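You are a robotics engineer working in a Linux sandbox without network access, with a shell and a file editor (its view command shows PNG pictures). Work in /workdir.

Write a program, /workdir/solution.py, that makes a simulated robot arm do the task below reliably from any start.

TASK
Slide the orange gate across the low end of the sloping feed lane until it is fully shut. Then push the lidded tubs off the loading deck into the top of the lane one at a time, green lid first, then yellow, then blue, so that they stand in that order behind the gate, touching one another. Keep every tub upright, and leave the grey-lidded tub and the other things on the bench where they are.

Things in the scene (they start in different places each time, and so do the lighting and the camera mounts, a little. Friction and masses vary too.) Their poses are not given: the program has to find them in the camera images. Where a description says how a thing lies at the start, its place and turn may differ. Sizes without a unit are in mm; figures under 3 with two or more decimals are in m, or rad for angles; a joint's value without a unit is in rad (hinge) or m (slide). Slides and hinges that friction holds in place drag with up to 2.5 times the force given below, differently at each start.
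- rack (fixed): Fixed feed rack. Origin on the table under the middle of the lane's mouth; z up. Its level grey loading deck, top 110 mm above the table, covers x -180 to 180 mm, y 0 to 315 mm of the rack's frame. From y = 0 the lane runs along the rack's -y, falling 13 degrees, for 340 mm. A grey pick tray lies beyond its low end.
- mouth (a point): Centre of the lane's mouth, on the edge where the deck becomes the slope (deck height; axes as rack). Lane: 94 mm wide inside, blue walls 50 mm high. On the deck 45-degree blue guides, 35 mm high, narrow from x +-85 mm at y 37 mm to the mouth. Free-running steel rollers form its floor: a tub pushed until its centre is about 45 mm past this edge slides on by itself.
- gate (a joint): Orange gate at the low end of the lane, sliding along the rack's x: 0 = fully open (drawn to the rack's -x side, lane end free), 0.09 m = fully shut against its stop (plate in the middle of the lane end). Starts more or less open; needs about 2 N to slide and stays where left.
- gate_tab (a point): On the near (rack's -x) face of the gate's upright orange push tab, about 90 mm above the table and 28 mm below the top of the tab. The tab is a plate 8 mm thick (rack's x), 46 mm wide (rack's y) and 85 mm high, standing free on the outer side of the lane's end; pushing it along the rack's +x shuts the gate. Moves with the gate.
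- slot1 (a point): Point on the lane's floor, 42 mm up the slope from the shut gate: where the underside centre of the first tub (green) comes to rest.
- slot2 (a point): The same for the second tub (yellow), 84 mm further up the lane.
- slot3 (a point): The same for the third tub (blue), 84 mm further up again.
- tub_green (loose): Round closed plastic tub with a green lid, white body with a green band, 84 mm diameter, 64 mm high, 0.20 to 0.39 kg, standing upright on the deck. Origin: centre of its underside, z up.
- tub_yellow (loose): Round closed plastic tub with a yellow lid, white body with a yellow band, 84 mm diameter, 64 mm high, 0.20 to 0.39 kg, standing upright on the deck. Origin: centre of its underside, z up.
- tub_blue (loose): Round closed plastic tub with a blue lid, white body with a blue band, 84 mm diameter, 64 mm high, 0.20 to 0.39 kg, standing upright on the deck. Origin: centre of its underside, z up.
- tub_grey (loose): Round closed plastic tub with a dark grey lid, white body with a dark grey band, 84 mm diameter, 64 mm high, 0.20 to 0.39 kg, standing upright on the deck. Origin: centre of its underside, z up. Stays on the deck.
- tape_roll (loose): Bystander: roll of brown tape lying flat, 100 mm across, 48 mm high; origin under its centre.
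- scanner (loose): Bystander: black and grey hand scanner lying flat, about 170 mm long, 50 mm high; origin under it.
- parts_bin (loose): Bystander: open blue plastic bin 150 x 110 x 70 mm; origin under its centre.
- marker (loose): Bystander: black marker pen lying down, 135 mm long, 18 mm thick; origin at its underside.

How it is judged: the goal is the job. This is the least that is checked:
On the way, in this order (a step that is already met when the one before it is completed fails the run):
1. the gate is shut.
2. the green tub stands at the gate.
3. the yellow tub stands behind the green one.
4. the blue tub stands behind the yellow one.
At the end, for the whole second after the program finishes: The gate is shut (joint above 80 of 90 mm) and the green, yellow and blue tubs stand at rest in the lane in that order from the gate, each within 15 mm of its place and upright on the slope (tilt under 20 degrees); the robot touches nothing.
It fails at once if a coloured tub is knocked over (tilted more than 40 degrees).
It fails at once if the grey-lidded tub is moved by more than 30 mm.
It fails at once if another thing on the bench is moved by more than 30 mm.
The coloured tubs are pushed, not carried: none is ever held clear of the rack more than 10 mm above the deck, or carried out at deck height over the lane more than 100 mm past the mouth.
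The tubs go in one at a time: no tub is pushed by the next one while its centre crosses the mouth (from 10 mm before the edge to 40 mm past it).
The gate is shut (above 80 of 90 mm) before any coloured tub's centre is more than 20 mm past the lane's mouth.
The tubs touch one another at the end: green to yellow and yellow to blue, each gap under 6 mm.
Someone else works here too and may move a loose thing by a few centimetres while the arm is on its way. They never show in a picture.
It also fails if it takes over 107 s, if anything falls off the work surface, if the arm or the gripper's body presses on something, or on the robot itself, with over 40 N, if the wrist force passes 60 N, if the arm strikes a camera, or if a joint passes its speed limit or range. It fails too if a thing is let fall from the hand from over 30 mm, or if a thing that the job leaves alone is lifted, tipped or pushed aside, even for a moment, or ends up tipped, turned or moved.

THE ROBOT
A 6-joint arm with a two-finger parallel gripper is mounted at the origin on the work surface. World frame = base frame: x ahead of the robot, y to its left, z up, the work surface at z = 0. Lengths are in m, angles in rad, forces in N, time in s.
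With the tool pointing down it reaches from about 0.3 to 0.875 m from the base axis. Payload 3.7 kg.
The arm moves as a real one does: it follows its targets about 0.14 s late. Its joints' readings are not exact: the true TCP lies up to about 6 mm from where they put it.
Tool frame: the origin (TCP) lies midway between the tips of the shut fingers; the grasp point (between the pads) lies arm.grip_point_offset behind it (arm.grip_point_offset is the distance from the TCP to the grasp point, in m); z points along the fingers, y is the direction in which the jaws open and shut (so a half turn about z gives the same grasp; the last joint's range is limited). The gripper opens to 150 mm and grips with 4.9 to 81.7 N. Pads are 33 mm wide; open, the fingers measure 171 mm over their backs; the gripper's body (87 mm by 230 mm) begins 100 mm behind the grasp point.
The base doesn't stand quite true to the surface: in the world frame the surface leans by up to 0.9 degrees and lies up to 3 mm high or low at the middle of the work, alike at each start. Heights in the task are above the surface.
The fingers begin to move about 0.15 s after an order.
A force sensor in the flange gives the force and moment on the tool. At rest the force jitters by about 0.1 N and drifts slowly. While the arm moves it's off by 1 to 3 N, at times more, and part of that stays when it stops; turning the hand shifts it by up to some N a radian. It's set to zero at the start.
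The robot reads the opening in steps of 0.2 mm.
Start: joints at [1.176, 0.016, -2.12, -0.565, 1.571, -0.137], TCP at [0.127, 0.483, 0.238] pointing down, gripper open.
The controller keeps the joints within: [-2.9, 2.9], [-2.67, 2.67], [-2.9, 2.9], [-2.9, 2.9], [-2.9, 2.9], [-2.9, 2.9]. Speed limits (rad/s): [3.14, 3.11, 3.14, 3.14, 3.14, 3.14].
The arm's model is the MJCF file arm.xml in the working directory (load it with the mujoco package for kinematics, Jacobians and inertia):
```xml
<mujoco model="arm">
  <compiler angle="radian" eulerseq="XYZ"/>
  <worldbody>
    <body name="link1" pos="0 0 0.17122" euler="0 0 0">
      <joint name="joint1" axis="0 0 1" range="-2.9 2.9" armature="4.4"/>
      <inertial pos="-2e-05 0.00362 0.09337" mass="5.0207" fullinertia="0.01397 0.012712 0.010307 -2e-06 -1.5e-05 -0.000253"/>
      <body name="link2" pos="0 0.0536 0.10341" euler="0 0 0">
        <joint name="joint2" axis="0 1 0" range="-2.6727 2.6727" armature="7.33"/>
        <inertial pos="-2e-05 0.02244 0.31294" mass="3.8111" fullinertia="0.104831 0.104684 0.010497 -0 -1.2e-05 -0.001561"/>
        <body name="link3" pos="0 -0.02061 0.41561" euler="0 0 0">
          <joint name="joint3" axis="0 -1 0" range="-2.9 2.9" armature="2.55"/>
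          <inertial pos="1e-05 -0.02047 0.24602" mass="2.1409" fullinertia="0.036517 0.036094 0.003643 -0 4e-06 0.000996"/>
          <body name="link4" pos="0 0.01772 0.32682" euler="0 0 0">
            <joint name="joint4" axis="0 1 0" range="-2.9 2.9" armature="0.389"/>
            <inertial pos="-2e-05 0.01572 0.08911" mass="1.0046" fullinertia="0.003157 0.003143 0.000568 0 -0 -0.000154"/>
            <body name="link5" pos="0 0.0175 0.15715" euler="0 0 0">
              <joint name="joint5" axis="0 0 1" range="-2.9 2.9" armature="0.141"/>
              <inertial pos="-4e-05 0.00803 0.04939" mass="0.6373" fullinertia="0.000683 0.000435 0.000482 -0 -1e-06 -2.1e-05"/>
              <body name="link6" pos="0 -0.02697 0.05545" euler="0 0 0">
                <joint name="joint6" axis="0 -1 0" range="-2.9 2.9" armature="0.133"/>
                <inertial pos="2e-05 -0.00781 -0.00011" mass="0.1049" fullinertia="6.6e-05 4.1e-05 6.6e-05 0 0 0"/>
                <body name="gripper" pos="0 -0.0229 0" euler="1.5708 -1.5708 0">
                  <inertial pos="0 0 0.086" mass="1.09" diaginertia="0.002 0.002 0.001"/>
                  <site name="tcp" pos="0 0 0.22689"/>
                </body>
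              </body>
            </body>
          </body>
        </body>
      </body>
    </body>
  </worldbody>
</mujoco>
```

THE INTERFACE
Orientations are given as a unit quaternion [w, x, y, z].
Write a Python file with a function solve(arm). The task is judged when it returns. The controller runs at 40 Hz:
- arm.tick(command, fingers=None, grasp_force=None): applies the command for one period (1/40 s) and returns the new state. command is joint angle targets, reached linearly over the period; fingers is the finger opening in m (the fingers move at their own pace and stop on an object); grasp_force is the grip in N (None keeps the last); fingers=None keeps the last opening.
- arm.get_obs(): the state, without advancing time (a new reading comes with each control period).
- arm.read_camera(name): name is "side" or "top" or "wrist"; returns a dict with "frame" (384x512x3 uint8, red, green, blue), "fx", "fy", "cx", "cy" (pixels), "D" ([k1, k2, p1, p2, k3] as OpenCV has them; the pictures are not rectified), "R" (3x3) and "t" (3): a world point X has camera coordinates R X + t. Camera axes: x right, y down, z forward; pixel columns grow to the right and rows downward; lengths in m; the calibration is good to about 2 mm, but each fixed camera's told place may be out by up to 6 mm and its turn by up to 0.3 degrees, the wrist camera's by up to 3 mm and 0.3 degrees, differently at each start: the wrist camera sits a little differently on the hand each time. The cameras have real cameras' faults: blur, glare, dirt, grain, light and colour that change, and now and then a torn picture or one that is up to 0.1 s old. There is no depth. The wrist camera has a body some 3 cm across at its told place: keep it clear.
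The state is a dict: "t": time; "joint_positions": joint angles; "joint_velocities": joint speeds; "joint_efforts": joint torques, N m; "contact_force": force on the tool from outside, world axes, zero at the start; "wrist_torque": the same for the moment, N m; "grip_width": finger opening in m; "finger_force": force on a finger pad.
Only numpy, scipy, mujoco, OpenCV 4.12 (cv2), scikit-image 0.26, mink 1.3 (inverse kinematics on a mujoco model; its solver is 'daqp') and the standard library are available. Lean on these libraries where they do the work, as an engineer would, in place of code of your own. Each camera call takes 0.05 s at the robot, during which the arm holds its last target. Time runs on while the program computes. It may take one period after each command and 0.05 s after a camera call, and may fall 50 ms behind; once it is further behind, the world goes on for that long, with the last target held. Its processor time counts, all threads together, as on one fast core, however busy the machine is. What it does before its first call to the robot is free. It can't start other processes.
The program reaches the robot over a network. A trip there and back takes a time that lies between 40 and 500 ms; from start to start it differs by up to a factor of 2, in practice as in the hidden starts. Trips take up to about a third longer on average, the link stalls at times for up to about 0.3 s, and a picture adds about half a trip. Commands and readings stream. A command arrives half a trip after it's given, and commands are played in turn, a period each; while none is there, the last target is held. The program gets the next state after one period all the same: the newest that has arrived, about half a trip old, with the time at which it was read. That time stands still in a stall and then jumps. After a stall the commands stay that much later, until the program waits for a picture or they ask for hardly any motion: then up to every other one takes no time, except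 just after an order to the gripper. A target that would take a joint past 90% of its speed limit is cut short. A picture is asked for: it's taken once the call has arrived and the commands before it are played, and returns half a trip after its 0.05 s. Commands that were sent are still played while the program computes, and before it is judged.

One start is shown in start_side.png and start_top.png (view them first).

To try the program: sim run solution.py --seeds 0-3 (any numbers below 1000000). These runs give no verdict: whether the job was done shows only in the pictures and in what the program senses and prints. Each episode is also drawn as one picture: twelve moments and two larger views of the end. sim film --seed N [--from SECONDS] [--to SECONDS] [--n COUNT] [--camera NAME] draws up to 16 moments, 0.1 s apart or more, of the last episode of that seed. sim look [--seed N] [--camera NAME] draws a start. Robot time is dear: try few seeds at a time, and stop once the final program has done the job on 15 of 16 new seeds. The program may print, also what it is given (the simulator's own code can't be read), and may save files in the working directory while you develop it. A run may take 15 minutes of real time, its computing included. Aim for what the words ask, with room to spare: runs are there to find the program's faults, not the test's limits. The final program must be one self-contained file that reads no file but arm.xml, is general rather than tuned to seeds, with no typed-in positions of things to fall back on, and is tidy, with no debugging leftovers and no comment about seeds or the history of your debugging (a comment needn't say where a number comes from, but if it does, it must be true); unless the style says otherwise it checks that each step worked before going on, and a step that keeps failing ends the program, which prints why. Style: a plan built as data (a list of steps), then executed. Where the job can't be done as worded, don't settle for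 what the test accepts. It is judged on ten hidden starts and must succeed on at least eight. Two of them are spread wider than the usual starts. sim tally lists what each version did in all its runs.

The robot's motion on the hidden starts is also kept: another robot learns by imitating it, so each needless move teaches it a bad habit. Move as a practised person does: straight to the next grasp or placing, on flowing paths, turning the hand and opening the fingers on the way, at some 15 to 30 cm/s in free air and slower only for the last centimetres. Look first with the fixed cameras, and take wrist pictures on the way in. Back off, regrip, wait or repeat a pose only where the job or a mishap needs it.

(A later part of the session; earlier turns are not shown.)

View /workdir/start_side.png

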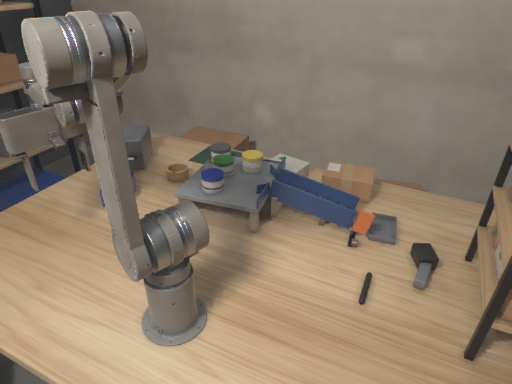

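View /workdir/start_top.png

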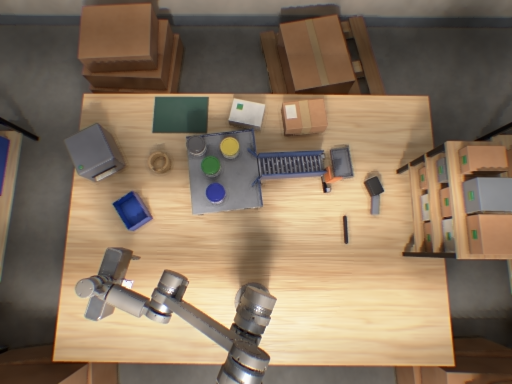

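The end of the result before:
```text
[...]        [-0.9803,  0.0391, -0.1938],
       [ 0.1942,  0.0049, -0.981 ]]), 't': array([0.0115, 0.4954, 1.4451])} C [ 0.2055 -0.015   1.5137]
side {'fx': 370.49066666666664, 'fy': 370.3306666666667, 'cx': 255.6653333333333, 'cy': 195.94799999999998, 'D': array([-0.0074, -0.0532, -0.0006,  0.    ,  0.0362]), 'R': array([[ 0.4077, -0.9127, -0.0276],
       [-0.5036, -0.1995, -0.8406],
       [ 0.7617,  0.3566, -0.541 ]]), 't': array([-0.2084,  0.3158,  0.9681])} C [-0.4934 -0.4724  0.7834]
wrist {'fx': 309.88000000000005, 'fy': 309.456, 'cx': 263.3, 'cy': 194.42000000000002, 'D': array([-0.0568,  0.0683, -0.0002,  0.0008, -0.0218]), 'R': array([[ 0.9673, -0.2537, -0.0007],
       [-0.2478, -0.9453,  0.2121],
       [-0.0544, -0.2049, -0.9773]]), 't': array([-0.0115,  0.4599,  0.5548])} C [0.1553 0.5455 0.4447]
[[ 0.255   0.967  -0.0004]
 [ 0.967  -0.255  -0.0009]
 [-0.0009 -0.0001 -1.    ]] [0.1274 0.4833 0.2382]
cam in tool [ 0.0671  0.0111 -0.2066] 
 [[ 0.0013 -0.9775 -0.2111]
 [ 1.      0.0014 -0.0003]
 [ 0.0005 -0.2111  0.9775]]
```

```bash
cd /workdir; cat > dev/survey.py <<'E'
import pickle, hashlib, numpy as np, mujoco
from scipy.spatial.transform import Rotation as Ro
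m=mujoco.MjModel.from_xml_path('arm.xml');d=mujoco.MjData(m)
def ik(p,yaw,q):
    c,s=np.cos(yaw),np.sin(yaw);R=np.array([[c,s,0],[s,-c,0],[0,0,-1]]);q=q.copy()
    for _ in range(20):
        d.qpos[:]=q;mujoco.mj_kinematics(m,d);mujoco.mj_comPos(m,d)
        e=np.r_[p-d.site_xpos[0],Ro.from_matrix(R@d.site_xmat[0].reshape(3,3).T).as_rotvec()]
        if np.abs(e).max()<1e-5:break
        J=np.zeros((6,6));mujoco.mj_jacSite(m,d,J[:3],J[3:],0);q+=np.linalg.solve(J,e)
    return q
def solve(arm):
    q=np.array(arm.get_obs()['joint_positions']);cur=np.array([.127,.483,.238,1.313]);out=[]
    for g,f in [((.5,.15,.32,.3),.05),((.52,-.1,.30,0),.05),((.45,-.3,.22,0),0),((.55,-.3,.22,0),0),((.6,-.1,.25,-1.57),.05),((.6,.1,.25,-1.57),.05),((.6,.25,.25,-1.57),.05),((.6,.2,.21,-1.57),.05)]:
        g=np.array(g);n=int(40*max(1,np.linalg.norm((g-cur)[:3])/.2,abs(g[3]-cur[3])))
        for i in range(1,n+1):
            u=i/n;u=u*u*(3-2*u);x=cur+(g-cur)*u;q=ik(x[:3],x[3],q);arm.tick(q,f)
        cur=g
        for i in range(8):o=arm.tick(q)
        out.append((arm.read_camera('wrist'),arm.get_obs(),q))
    out.append((arm.read_camera('side'),arm.get_obs(),q))
    h=hashlib.md5(out[0][0]['frame'].tobytes()).hexdigest()[:6]
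    pickle.dump(out,open(f'data/w_{h}.pkl','wb'));print(h)
E
sim run dev/survey.py --seeds 2; mv data/w_*.pkl data/survey2.pkl; python -c "
import pickle,cv2,numpy as np
o=pickle.load(open('data/survey2.pkl','rb'))
c=[x[0]['frame'][...,::-1] for x in o]
cv2.imwrite('m.png',np.vstack([np.hstack(c[i:i+3]) for i in range(0,9,3)]))"; ls pics
```

View /workdir/m.png

```text
seed 2: ran (15.82 s)
  peaks (forces smoothed over 0.04 s; joint_speed as a share of its limit): {'wrist_N': 1.16, 'joint_speed': 0.58}
  printed:
    b1de4d
seed 2 drawn, picture: /workdir/pics/film_25_2.png
1 run
film_25_2.png
look_1.png
look_10.png
look_2.png
look_3.png
look_4.png
look_5.png
look_6.png
look_7.png
look_8.png
look_9.png
```

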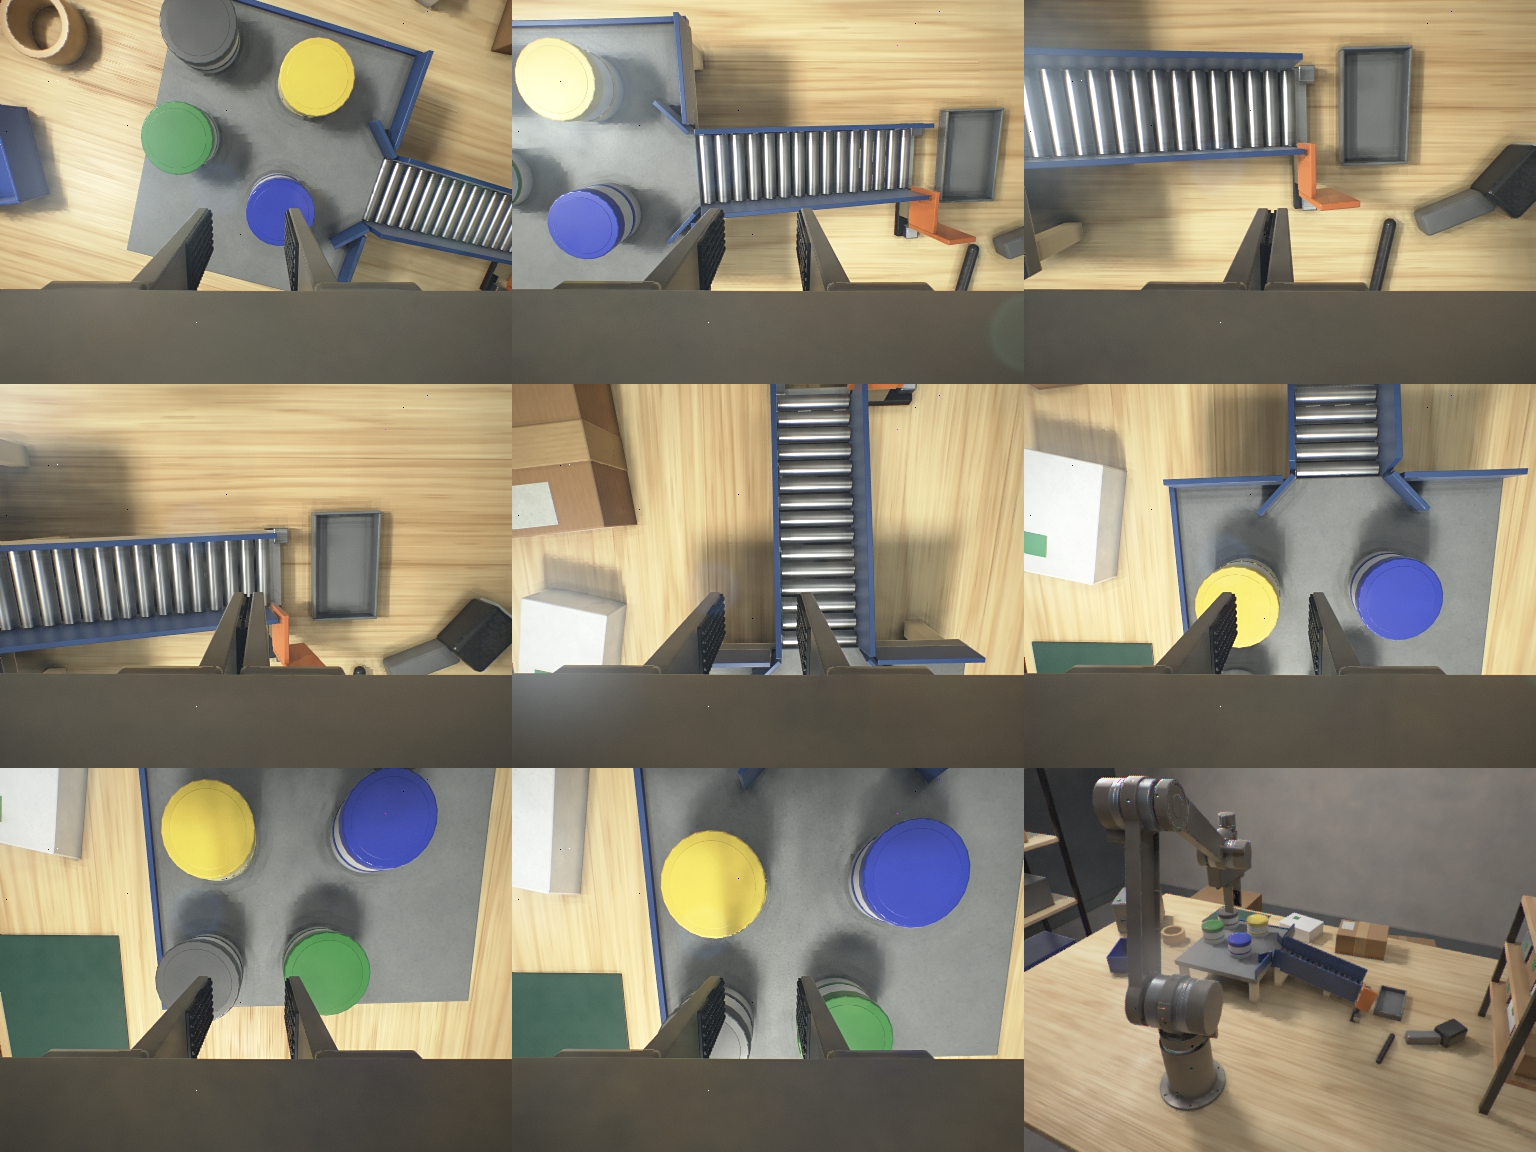

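```bash
cd /workdir; python -c "
import pickle,cv2,numpy as np
o=pickle.load(open('data/survey2.pkl','rb'))
def z(i,x0,y0,x1,y1,k):
    im=cv2.resize(o[i][0]['frame'][y0:y1,x0:x1,::-1],None,fx=k,fy=k,interpolation=cv2.INTER_CUBIC);return im
cv2.imwrite('m.png',np.vstack([z(5,128,0,512,160,4),z(0,128,30,512,290,4)]))
cv2.imwrite('m2.png',np.vstack([np.hstack([z(2,240,40,360,220,5),z(1,360,90,480,270,5)]),np.hstack([z(3,220,110,340,290,5),z(1,120,0,240,180,5)])]))
"
```

View /workdir/m.png

View /workdir/m2.png

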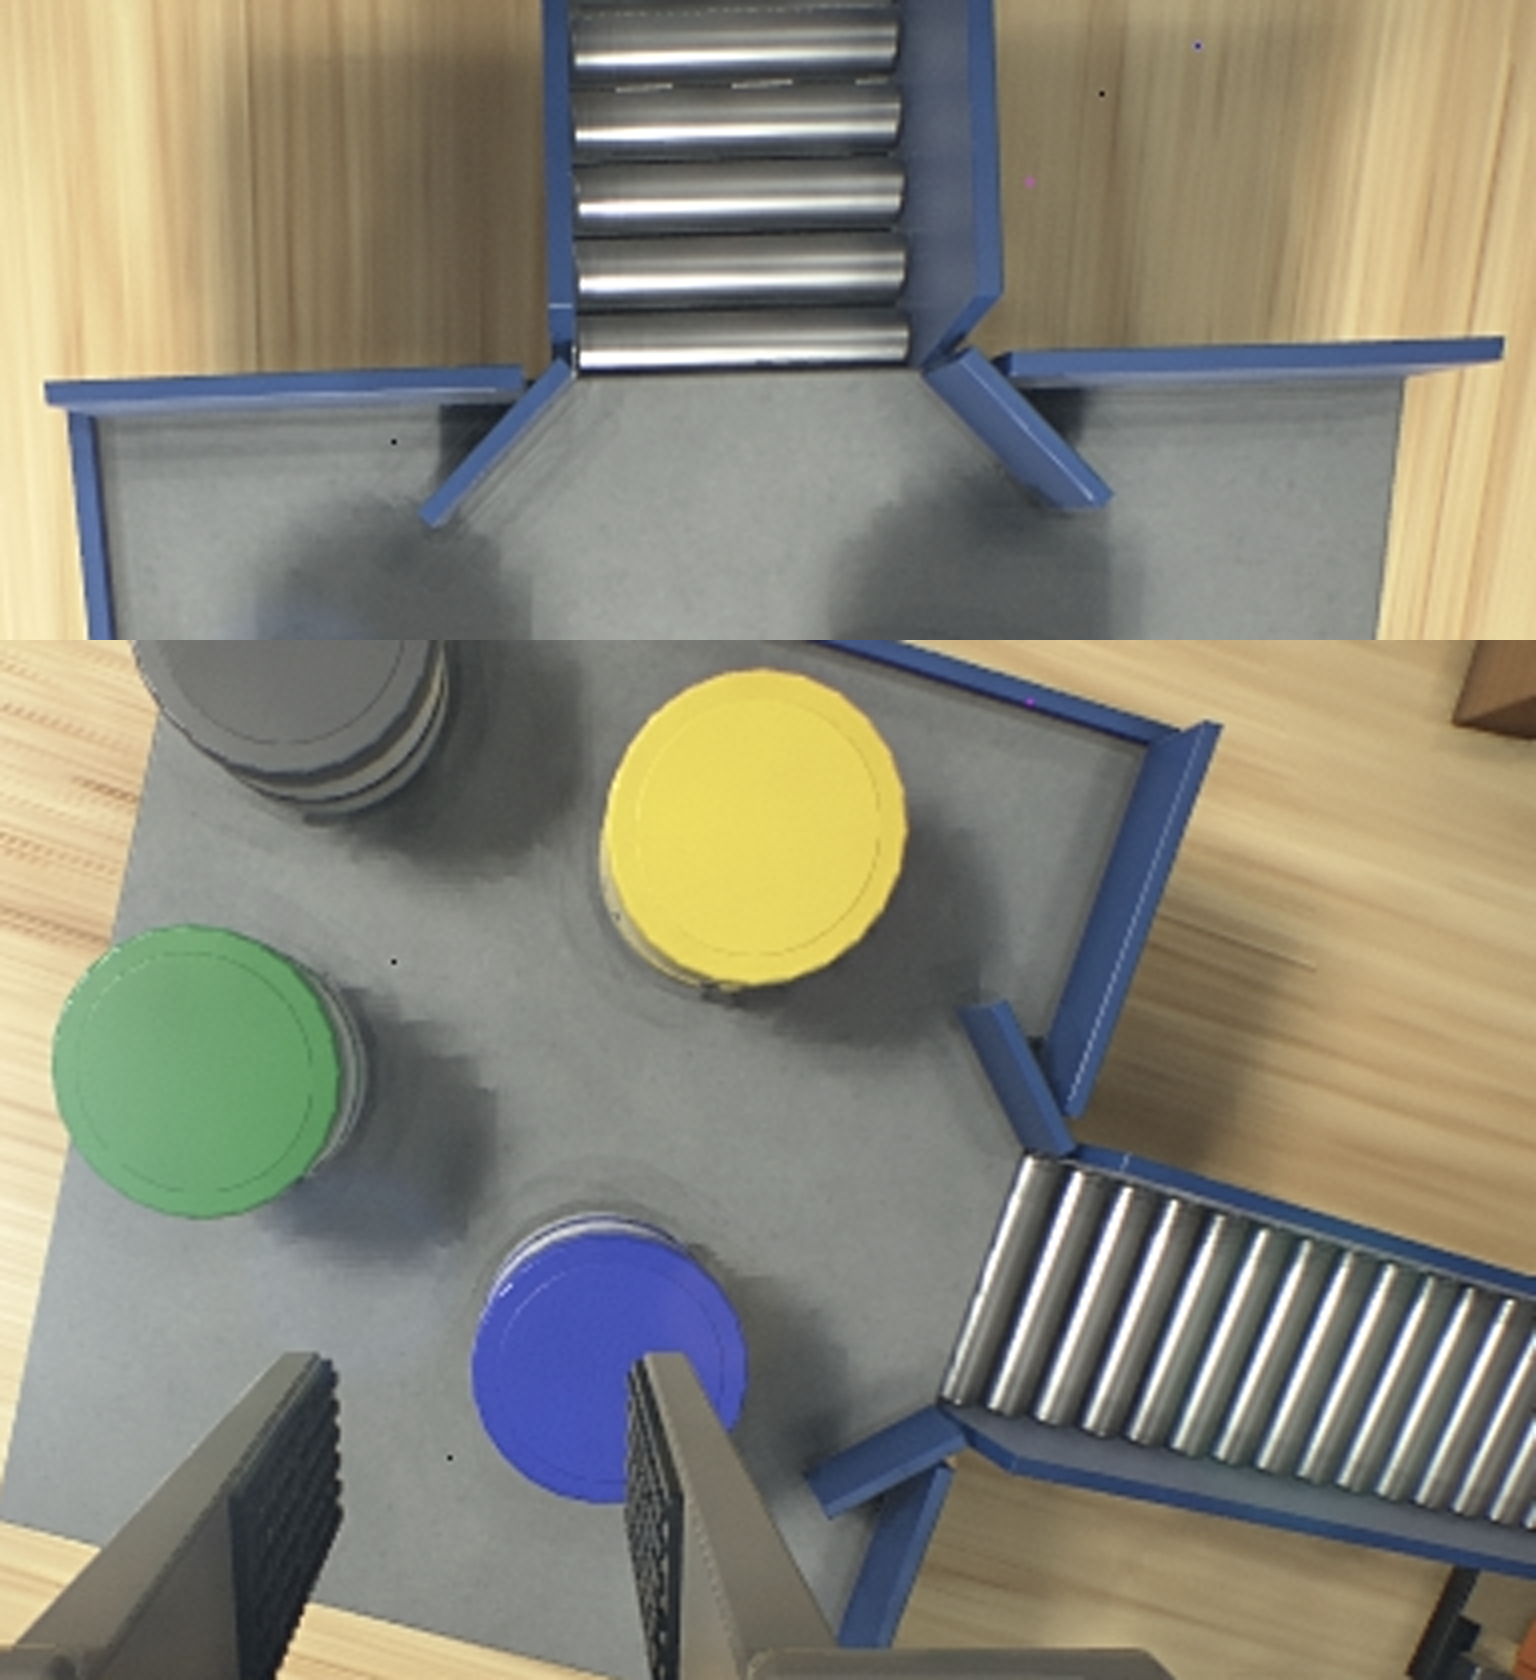

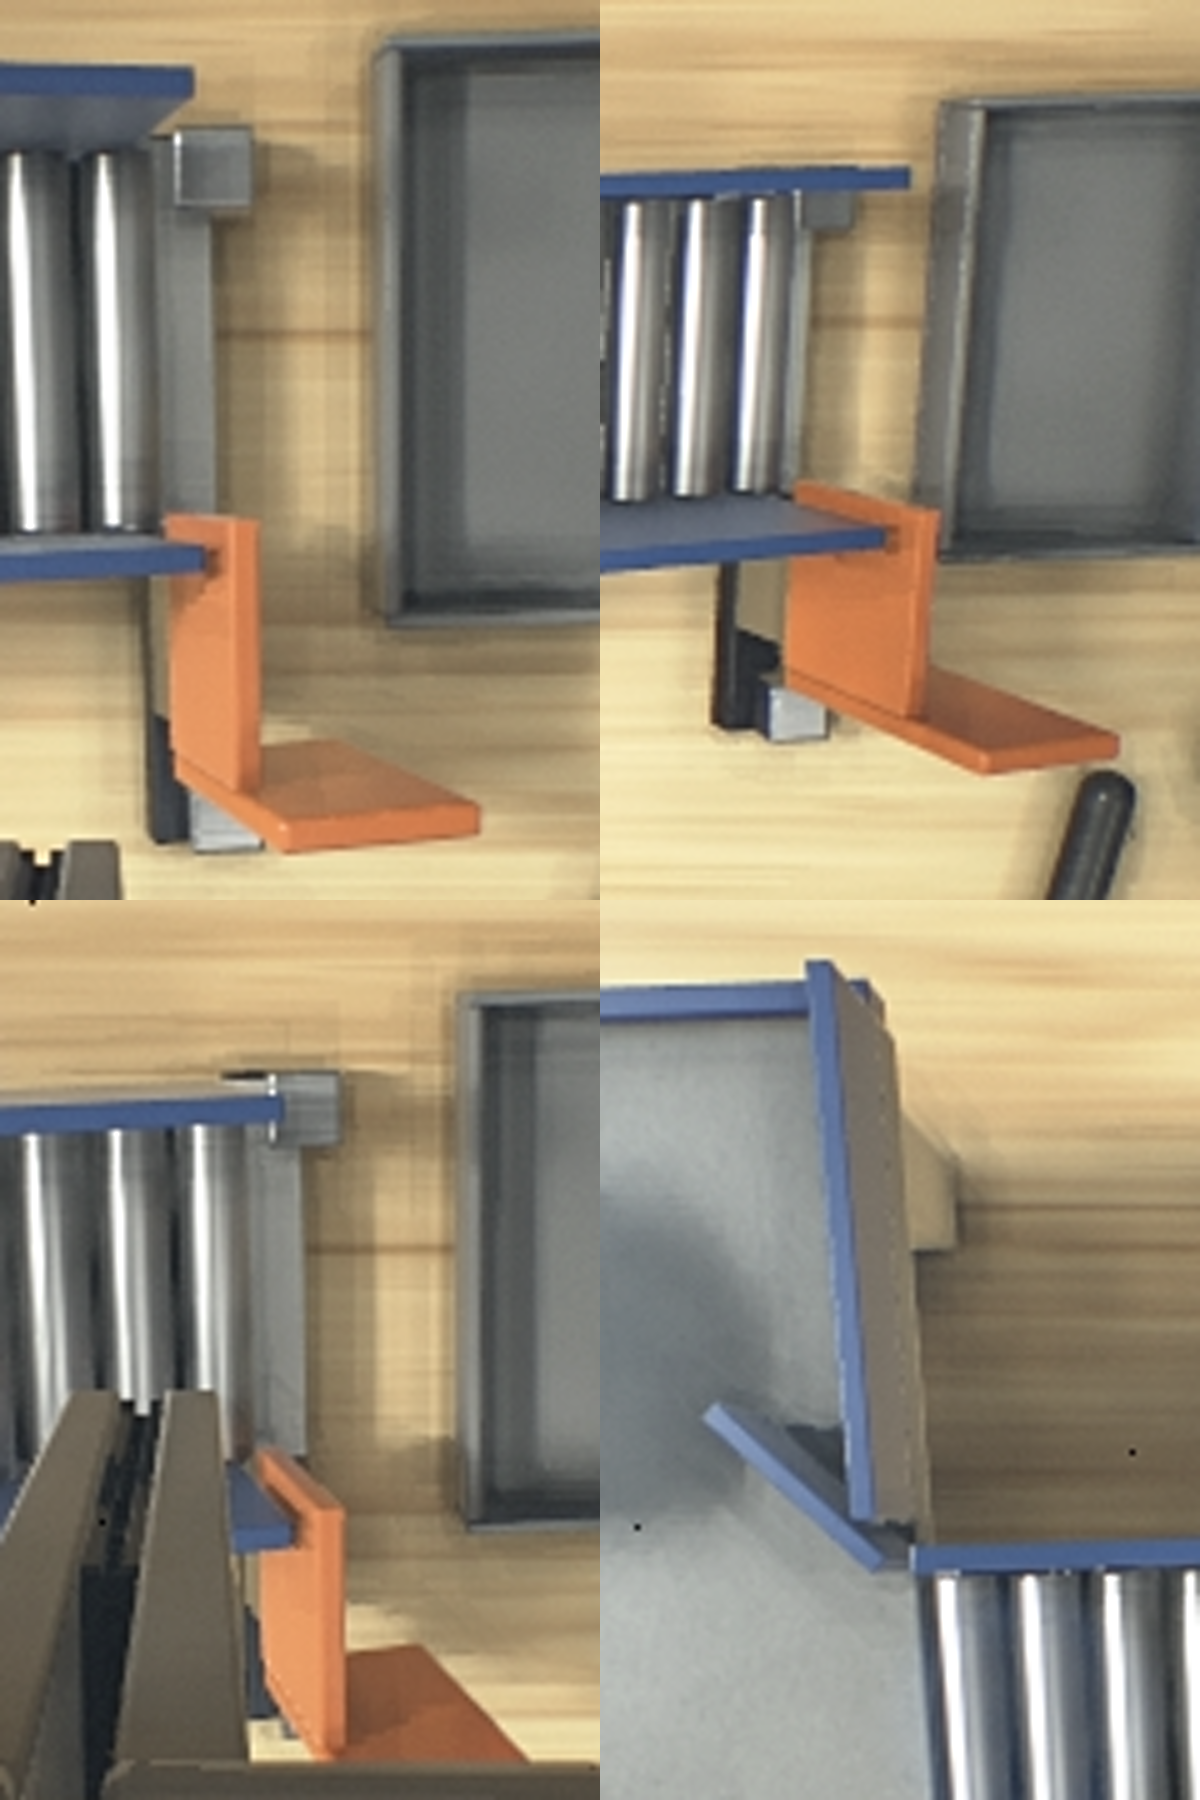

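```bash
cd /workdir; cat > dev/tri.py <<'E'
import pickle,cv2,numpy as np
np.set_printoptions(precision=1,suppress=True)
o=pickle.load(open('data/survey2.pkl','rb'))
def ray(i,u,v):
    c=o[i][0];K=np.array([[c['fx'],0,c['cx']],[0,c['fy'],c['cy']],[0,0,1]])
    x=cv2.undistortPoints(np.array([[[u,v]]],float),K,c['D'])[0,0];d=c['R'].T@np.r_[x,1];return -c['R'].T@c['t'],d/np.linalg.norm(d)
def mk(i,x0,y0,k,ox=0,oy=0): return lambda X,Y: ray(i,x0+(X-ox+.5)/k-.5,y0+(Y-oy+.5)/k-.5)
v5=mk(5,128,0,4);v0=mk(0,128,30,4,0,640);v1=mk(1,360,90,5,600);v2=mk(2,240,40,5);v3=mk(3,220,110,5,0,900);v1b=mk(1,120,0,5,600,900)
def tri(*r):
    A=sum(np.eye(3)-np.outer(d,d) for c,d in r);b=sum((np.eye(3)-np.outer(d,d))@c for c,d in r);return np.linalg.solve(A,b)
def pl(r,z): return r[0]+r[1]*(z-r[0][2])/r[1][2]
P=dict(fw_out=tri(v5(46,383),v0(1221,726),v1b(830,961)),fw_in=tri(v5(520,367),v0(1081,1115),v1b(872,1519)),
m1=tri(v5(578,378),v0(1028,1155)),m2=tri(v5(922,368),v0(945,1402)),gtip=tri(v5(420,515),v0(1005,1001),v1b(718,1403)),
tab_nl=tri(v1(985,773),v2(287,852)),tab_nr=tri(v1(1118,755),v2(480,833)),tab_fr=tri(v1(1118,735),v2(480,803)),
wall_far=tri(v1(909,168),v2(192,68),v3(283,1097)),wall_near=tri(v1(885,547),v2(205,567),v3(293,1545)),plate=tri(v1(938,512),v2(258,520),v3(343,1510)),
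stop=tri(v1(828,738),v2(262,850)),
deckcorner=pl(v5(1405,378),.11),rear=pl(v0(0,1520),.11),side_in=pl(v5(100,420),.11),side_in0=pl(v0(1146,745),.11),nfw=pl(v5(1503,338),.175),nfw2=pl(v5(1010,354),.175))
P['sidetop']=tri(v5(70,412),v0(1178,729),v1b(808,981))
O=(P['m1']+P['m2'])/2;e=O-(P['wall_far']+P['wall_near'])/2;a=np.arctan2(e[1],e[0])-np.pi/2;print(O*1e3,a)
R=np.array([[np.cos(a),-np.sin(a),0],[np.sin(a),np.cos(a),0],[0,0,1]])
for k,p in P.items():print(k,R.T@(p-[O[0],O[1],0])*1e3)
# finger geometry in the tool frame
import mujoco
m=mujoco.MjModel.from_xml_path('arm.xml');d=mujoco.MjData(m);d.qpos[:]=o[0][1]['joint_positions'];mujoco.mj_kinematics(m,d);Rt=d.site_xmat[0].reshape(3,3);pt=d.site_xpos[0]
print(o[0][1]['grip_width'])
for n,r in dict(tipLout=v0(287,1353),tipLin=v0(320,1353),tipRin=v0(645,1353),tipRout=v0(681,1353),padL=v0(232,1497),padR=v0(682,1497),baseLout=v0(0,1655),baseLin=v0(62,1660),baseRout=v0(835,1648),baseRin=v0(755,1650)).items():
    c=Rt.T@(r[0]-pt);dd=Rt.T@r[1];print(n,(c+dd*(.0165-c[0])/dd[0])*1e3, (c+dd*(0-c[2])/dd[2])*1e3)
E
python dev/tri.py; sim film --seed 2 --from 6 --to 15 --n 6 --camera side
```

View /workdir/pics/film_25_2.png

```text
[535.2  -2.9 127.1] 0.018824147571333105
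fw_out [176.5  -2.4 138. ]
fw_in [ 57.9  -3.5 139.6]
m1 [ 43.2   0.4 124.7]
m2 [-43.2  -0.4 129.5]
gtip [ 84.1  31.3 138.1]
tab_nl [-107.9 -339.3  116.8]
tab_nr [-107.3 -381.6  106.9]
tab_fr [-101.3 -381.5  106.2]
wall_far [  52.4 -323.    79.7]
wall_near [ -52.4 -324.6   81.3]
plate [ -41.8 -335.9   86.8]
stop [-134.  -342.9   18.6]
deckcorner [-179.2    2.   110. ]
rear [-185.8  302.6  110. ]
side_in [174.7   7.6 110. ]
side_in0 [174.2   4.5 110. ]
nfw [-155.5    0.1  175. ]
nfw2 [-48.1   1.9 175. ]
sidetop [175.4   5.  128.4]
0.04991
tipLout [ 16.5 -30.4 -15.2] [ 12.5 -33.6   0. ]
tipLin [ 16.5 -25.1 -15.1] [ 12.5 -27.9   0. ]
tipRin [ 16.5  26.9 -14.4] [12.7 28.1  0. ]
tipRout [ 16.5  32.6 -14.4] [12.7 34.3  0. ]
padL [ 16.5 -23.8 -78. ] [-14.  -44.6   0. ]
padR [ 16.5  25.9 -77.4] [-13.6  35.2   0. ]
baseLout [  16.5  -34.3 -113.9] [-45.2 -89.3   0. ]
baseLin [  16.5  -28.8 -114.6] [-46.1 -77.8   0. ]
baseRout [  16.5   35.  -111.9] [-43.  64.   0.]
baseRin [  16.5   28.2 -112.2] [-43.3  49.4   0. ]
picture: /workdir/pics/part_0_2.png
```

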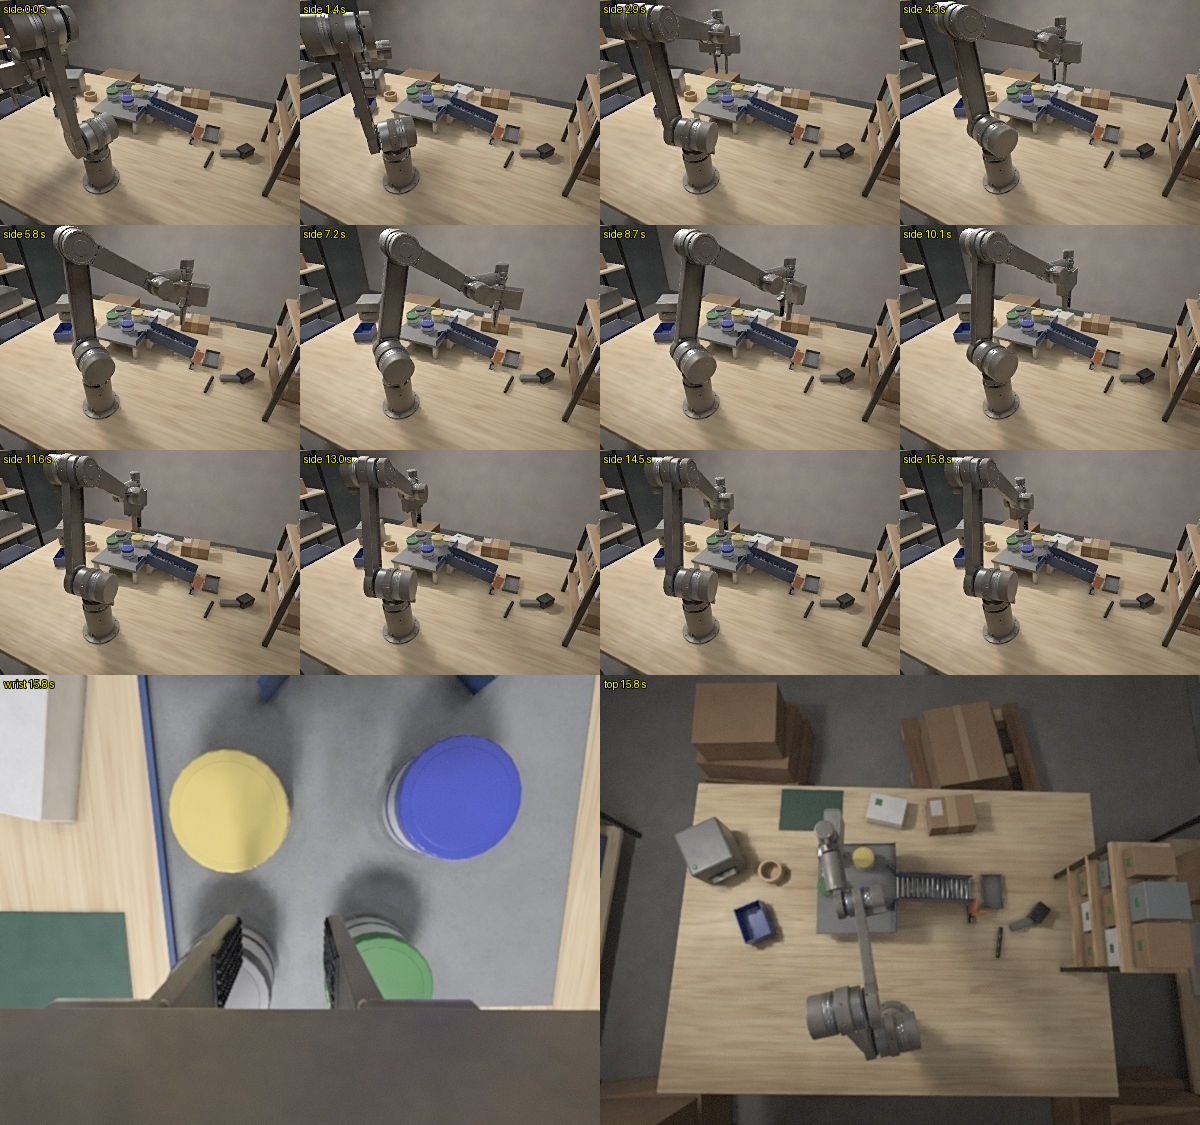

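```bash
cd /workdir; cat > dev/dims.py <<'E'
import pickle,cv2,numpy as np
from scipy.optimize import least_squares
from scipy.spatial.transform import Rotation as Ro
np.set_printoptions(precision=1,suppress=True)
o=pickle.load(open('data/survey2.pkl','rb'))
def mk(i,x0,y0,k,ox=0,oy=0): return lambda X,Y: (i,x0+(X-ox+.5)/k-.5,y0+(Y-oy+.5)/k-.5)
v5=mk(5,128,0,4);v0=mk(0,128,30,4,0,640);v1=mk(1,360,90,5,600);v2=mk(2,240,40,5);v3=mk(3,220,110,5,0,900);v1b=mk(1,120,0,5,600,900)
names='fwx fwy fwz fwi sidez sidex wt wl tabx taby0 taby1 platex platey platez stopx stopy stopz'.split()
x0=[180,-6,170,53,130,180,6,340,-108,-335,-381,-42,-340,87,-134,-343,20]
s,c=np.sin(np.radians(13)),np.cos(np.radians(13))
def obs(p):
    globals().update(dict(zip(names,p)))
    lane=lambda x,l,h:(x,-l*c-h*s,110-l*s+h*c)
    return [((fwx,fwy,fwz),[v5(46,383),v0(1221,726),v1b(830,961)]),((fwi,fwy,fwz),[v5(520,367),v0(1081,1115),v1b(872,1519)]),
    ((-fwx,fwy,fwz),[v5(1503,338)]),((-fwi,fwy,fwz),[v5(1010,354),v0(952,1470)]),
    ((47,0,110),[v5(575,378),v0(1028,1153)]),((-47,0,110),[v5(922,370),v0(943,1404)]),((-180,0,110),[v5(1405,376)]),((-180,315,110),[v0(-2,1520)]),
    (lane(-47,0,50),[v5(977,293)]),(lane(-47-wt,0,50),[v5(1002,291),v0(1012,1473)]),(lane(47+wt,0,50),[v5(549,305),v0(1128,1154)]),
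    (lane(47+wt,wl,50),[v1(909,168),v2(192,68),v3(283,1097)]),(lane(-47-wt,wl,50),[v1(885,547),v2(205,567),v3(293,1545)]),
    ((tabx,taby0,118),[v1(985,773),v2(287,852)]),((tabx,taby1,118),[v1(1118,755),v2(480,833)]),((tabx+8,taby1,118),[v1(1118,735),v2(480,803)]),
    ((platex,platey,platez),[v1(938,512),v2(258,520),v3(343,1510)]),((stopx,stopy,stopz),[v1(828,738),v2(262,850)]),
    ((sidex,0,sidez),[v5(70,412),v0(1178,729)]),
    ]
def proj(i,P,pose):
    cam=o[i][0];W=Ro.from_rotvec(pose[3:]*1e-3).apply(np.array(P))*1e-3+pose[:3]*1e-3
    X=cam['R']@W+cam['t'];K=np.array([[cam['fx'],0,cam['cx']],[0,cam['fy'],cam['cy']],[0,0,1]])
    return cv2.projectPoints(X[None],np.zeros(3),np.zeros(3),K,cam['D'])[0][0,0]
V=[0,1,2,3,5];n=len(names)
def res(x):
    r=[]
    for P,l in obs(x[:n]):
        for i,u,v in l:
            k=V.index(i);r+=list(proj(i,P,x[n:n+6]+np.r_[x[n+6+3*k:n+9+3*k],0,0,0])-[u,v])
    return np.r_[r,x[n+6:]/4,x[n+3:n+5]/15]
f=least_squares(res,np.r_[x0,535,-3,0,0,0,20,np.zeros(15)],loss='soft_l1')
print(dict(zip(names,f.x.round(1).tolist())));print(f.x[n:n+6],f.x[n+6:].reshape(-1,3));print(f.fun)
E
python dev/dims.py
```

```text
{'fwx': 181.5, 'fwy': 0.4, 'fwz': 142.6, 'fwi': 60.9, 'sidez': 111.5, 'sidex': 187.8, 'wt': 5.9, 'wl': 317.6, 'tabx': -109.3, 'taby0': -335.7, 'taby1': -375.3, 'platex': -42.1, 'platey': -332.2, 'platez': 94.2, 'stopx': -133.8, 'stopy': -338.6, 'stopz': 24.8}
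[530.2  -6.2  -6.9   9.1  13.5  31.4] [[-0.  -4.4 -0.6]
 [-0.8 -0.4 -0.5]
 [ 0.2  0.8  1.6]
 [-0.9  0.6 -0. ]
 [ 1.6  2.3 -0.5]]
[-0.2  0.3  0.  -0.3 -0.2  0.2  0.2  0.   0.   0.2  0.3 -0.4 -0.4  0.2
  0.2 -0.1  0.5 -0.   0.1  0.2 -0.3 -0.7 -1.  -0.2 -1.4 -0.   0.2 -5.
 -0.1  0.3  0.2  0.3  0.2  0.6  0.2 -0.1  0.6  0.3  0.6  0.2 -0.1  0.
  0.3 -0.2  0.1 -0.1 -0.4 -0.2 -0.1  0.5 -0.   0.1 -1.5 -1.   0.7 -1.3
  0.4  1.6 -0.5  1.3  1.   0.1 -0.4 -0.1  0.   0.1  0.   0.  -0.  -0.
 -0.1  0.2  0.  -0.2 -0.4 -4.  -0.5  0.2 -0.  -1.1 -0.1 -0.2 -0.1 -0.1
  0.   0.2  0.4 -0.2  0.2 -0.   0.4  0.6 -0.1  0.6  0.9]
```

```bash
cd /workdir; cat > dev/percep.py <<'E'
import cv2
import numpy as np
from scipy.optimize import least_squares
from scipy.spatial.transform import Rotation
cv2.setNumThreads(1)

DECK_Z, DECK_HALF, DECK_LEN = 0.110, 0.180, 0.315
SLOPE = np.radians(13)
LANE_HALF, LANE_LEN, LANE_WALL_H, WALL_T = 0.047, 0.340, 0.050, 0.006
GUIDE_TIP, GUIDE_H = (0.085, 0.037), 0.035
TUB_R, TUB_H, LID_SKIRT = 0.042, 0.064, 0.010
LID_Z = DECK_Z + TUB_H
COLOURS = ("green", "yellow", "blue")
FRONT_Z=0.145

def lane_point(x, along, above=0.0):
    s, c = np.sin(SLOPE), np.cos(SLOPE)
    return np.array([x, -along * c - above * s, DECK_Z - along * s + above * c])

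class Pose:
    def __init__(self, v):
        self.v = np.array(v, float)
        self.yaw = self.v[5]
        self.R = Rotation.from_euler("ZYX", self.v[:2:-1]).as_matrix()
    def to_world(self, p):
        return np.asarray(p) @ self.R.T + self.v[:3]
    def to_local(self, p):
        return (np.asarray(p) - self.v[:3]) @ self.R

class View:
    def __init__(self, shot, mask=None):
        self.shot = shot
        self.R, self.t = np.asarray(shot["R"]), np.asarray(shot["t"])
        self.centre = -self.R.T @ self.t
        self.rgb = cv2.GaussianBlur(shot["frame"].astype(np.float32), (0, 0), 0.7)
        self.usable = np.ones(self.rgb.shape[:2], np.float32) if mask is None else mask
    def project(self, world):
        s = self.shot
        cam = world @ self.R.T + self.t
        x, y = np.clip(cam[..., 0] / cam[..., 2],-1.1,1.1), np.clip(cam[..., 1] / cam[..., 2],-1.1,1.1)
        k1, k2, p1, p2, k3 = s["D"]
        r2 = x * x + y * y
        radial = 1 + r2 * (k1 + r2 * (k2 + r2 * k3))
        u = x * radial + 2 * p1 * x * y + p2 * (r2 + 2 * x * x)
        v = y * radial + p1 * (r2 + 2 * y * y) + 2 * p2 * x * y
        return np.stack([s["fx"] * u + s["cx"], s["fy"] * v + s["cy"]], -1)
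    def sample(self, pixels):
        pixels = pixels.astype(np.float32)
        return (cv2.remap(self.rgb, pixels, None, cv2.INTER_LINEAR),
                cv2.remap(self.usable, pixels, None, cv2.INTER_LINEAR) > 0.99)
    def plan_view(self, pose, xs, ys, z):
        x, y = np.meshgrid(xs, ys)
        return self.sample(self.project(pose.to_world(np.stack([x, y, z + 0 * x], -1))))

def blueness(rgb):
    return np.log((rgb[..., 2] + 12) / (rgb[..., 0] + 12))

def search_rack(view):
    cell = 0.006
    xs, ys = np.arange(0.1, 1.1, cell), np.arange(-0.75, 0.75, cell)
    rgb, ok = view.plan_view(Pose(np.zeros(6)), xs, ys, DECK_Z)
    b = blueness(rgb)
    cool = np.clip((b - np.median(b[ok])) / 0.35, 0, 1) * ok
    u = np.arange(-64, 65) * cell
    gx, gy = np.meshgrid(u, u)
    best = (-np.inf, None)
    for yaw in np.radians(np.arange(-60, 61, 4)):
        x, y = gx * np.cos(yaw) + gy * np.sin(yaw), gy * np.cos(yaw) - gx * np.sin(yaw)
        out = np.minimum(np.maximum(np.abs(x) - DECK_HALF, np.abs(y - DECK_LEN / 2) - DECK_LEN / 2),
                         np.maximum(np.abs(x) - LANE_HALF - WALL_T, np.abs(y + 0.15) - 0.16))
        inside, around = (out < 0) & (out > -0.04), (out > 0.004) & (out < 0.04)
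        score = cv2.filter2D(cool, -1, (inside / inside.sum() - around / around.sum()).astype(np.float32))
        _, peak, _, (i, j) = cv2.minMaxLoc(score)
        if peak > best[0]:
            best = (peak, Pose([xs[i], ys[j], 0, 0, 0, yaw]))
    return best

def rack_edges(eye, step):
    """(start, end, outward normal of the side face under the edge, z of the other edge)"""
    edges=[]
    def add(a,b,out,facing=None):
        a,b,out=map(np.array,(a,b,out))
        n=max(2,int(np.linalg.norm(b-a)/step))
        p=np.linspace(a,b,n)
        keep=(eye-p)@out<0.0 if facing is None else np.ones(n,bool)
        for q in p[keep]: edges.append(np.r_[q,(b-a)/np.linalg.norm(b-a),out])
    add((-.17,DECK_LEN,DECK_Z),(.17,DECK_LEN,DECK_Z),(0,1,0))
    add((-DECK_HALF,.03,DECK_Z),(-DECK_HALF,.305,DECK_Z),(-1,0,0))
    add((-DECK_HALF,.03,DECK_Z-.012),(-DECK_HALF,.305,DECK_Z-.012),(-1,0,0),1) if eye[0]<-DECK_HALF else 0
    add((DECK_HALF,.02,.130),(DECK_HALF,.305,.130),(1,0,0))
    for s in (-1,1):
        add(lane_point(s*(LANE_HALF+WALL_T),.02,LANE_WALL_H),lane_point(s*(LANE_HALF+WALL_T),.30,LANE_WALL_H),(s,0,0))
        add(lane_point(s*LANE_HALF,.02,LANE_WALL_H),lane_point(s*LANE_HALF,.30,LANE_WALL_H),(-s,0,0))
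        add((s*.07,0,FRONT_Z),(s*.17,0,FRONT_Z),(0,-1,0))
    return np.array(edges)
E
cat > dev/t1.py <<'E'
import sys;sys.path.insert(0,'dev')
from percep import *
import pickle,time
T=[]
for s in range(24):
    v=View(pickle.load(open(f'data/start{s}.pkl','rb'))['top']);t=time.time()
    sc,p=search_rack(v);print(s,round(sc,2),p.v.round(3),round(time.time()-t,3))
    im,_=v.plan_view(p,np.arange(-.22,.22,.002),np.arange(.36,-.42,-.002),LID_Z-.04)
    T.append(im[...,::-1].astype(np.uint8))
cv2.imwrite('m.png',np.vstack([np.hstack(T[i:i+8]) for i in (0,8,16)]))
E
python dev/t1.py
```

View /workdir/m.png

```text
0 0.66 [ 0.562  0.102  0.     0.     0.    -0.209] 0.255
1 0.72 [0.562 0.162 0.    0.    0.    0.209] 0.217
2 0.82 [ 0.55  -0.006  0.     0.     0.     0.   ] 0.203
3 0.72 [ 0.508  0.006  0.     0.     0.    -0.209] 0.208
4 0.81 [0.532 0.096 0.    0.    0.    0.349] 0.21
5 0.72 [ 0.586 -0.018  0.     0.     0.     0.   ] 0.233
6 0.85 [0.508 0.072 0.    0.    0.    0.   ] 0.2
7 0.79 [ 0.502 -0.066  0.     0.     0.    -0.209] 0.203
8 0.82 [ 0.532  0.042  0.     0.     0.    -0.14 ] 0.203
9 0.48 [0.61  0.084 0.    0.    0.    0.279] 0.207
10 0.85 [ 0.532 -0.012  0.     0.     0.     0.   ] 0.201
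11 0.36 [ 0.526 -0.018  0.     0.     0.    -0.14 ] 0.21
12 0.78 [0.604 0.078 0.    0.    0.    0.14 ] 0.234
13 0.76 [0.598 0.108 0.    0.    0.    0.209] 0.209
14 0.65 [0.544 0.012 0.    0.    0.    0.14 ] 0.206
15 0.75 [ 0.544 -0.066  0.     0.     0.    -0.14 ] 0.211
16 0.75 [0.568 0.096 0.    0.    0.    0.   ] 0.213
17 0.73 [0.586 0.054 0.    0.    0.    0.   ] 0.2
18 0.63 [0.544 0.084 0.    0.    0.    0.   ] 0.207
19 0.76 [ 0.592 -0.054  0.     0.     0.    -0.279] 0.212
20 0.83 [ 0.538 -0.012  0.     0.     0.     0.   ] 0.215
21 0.72 [0.598 0.012 0.    0.    0.    0.07 ] 0.212
22 0.72 [0.592 0.024 0.    0.    0.    0.07 ] 0.214
23 0.69 [ 0.568 -0.066  0.     0.     0.    -0.279] 0.213
```

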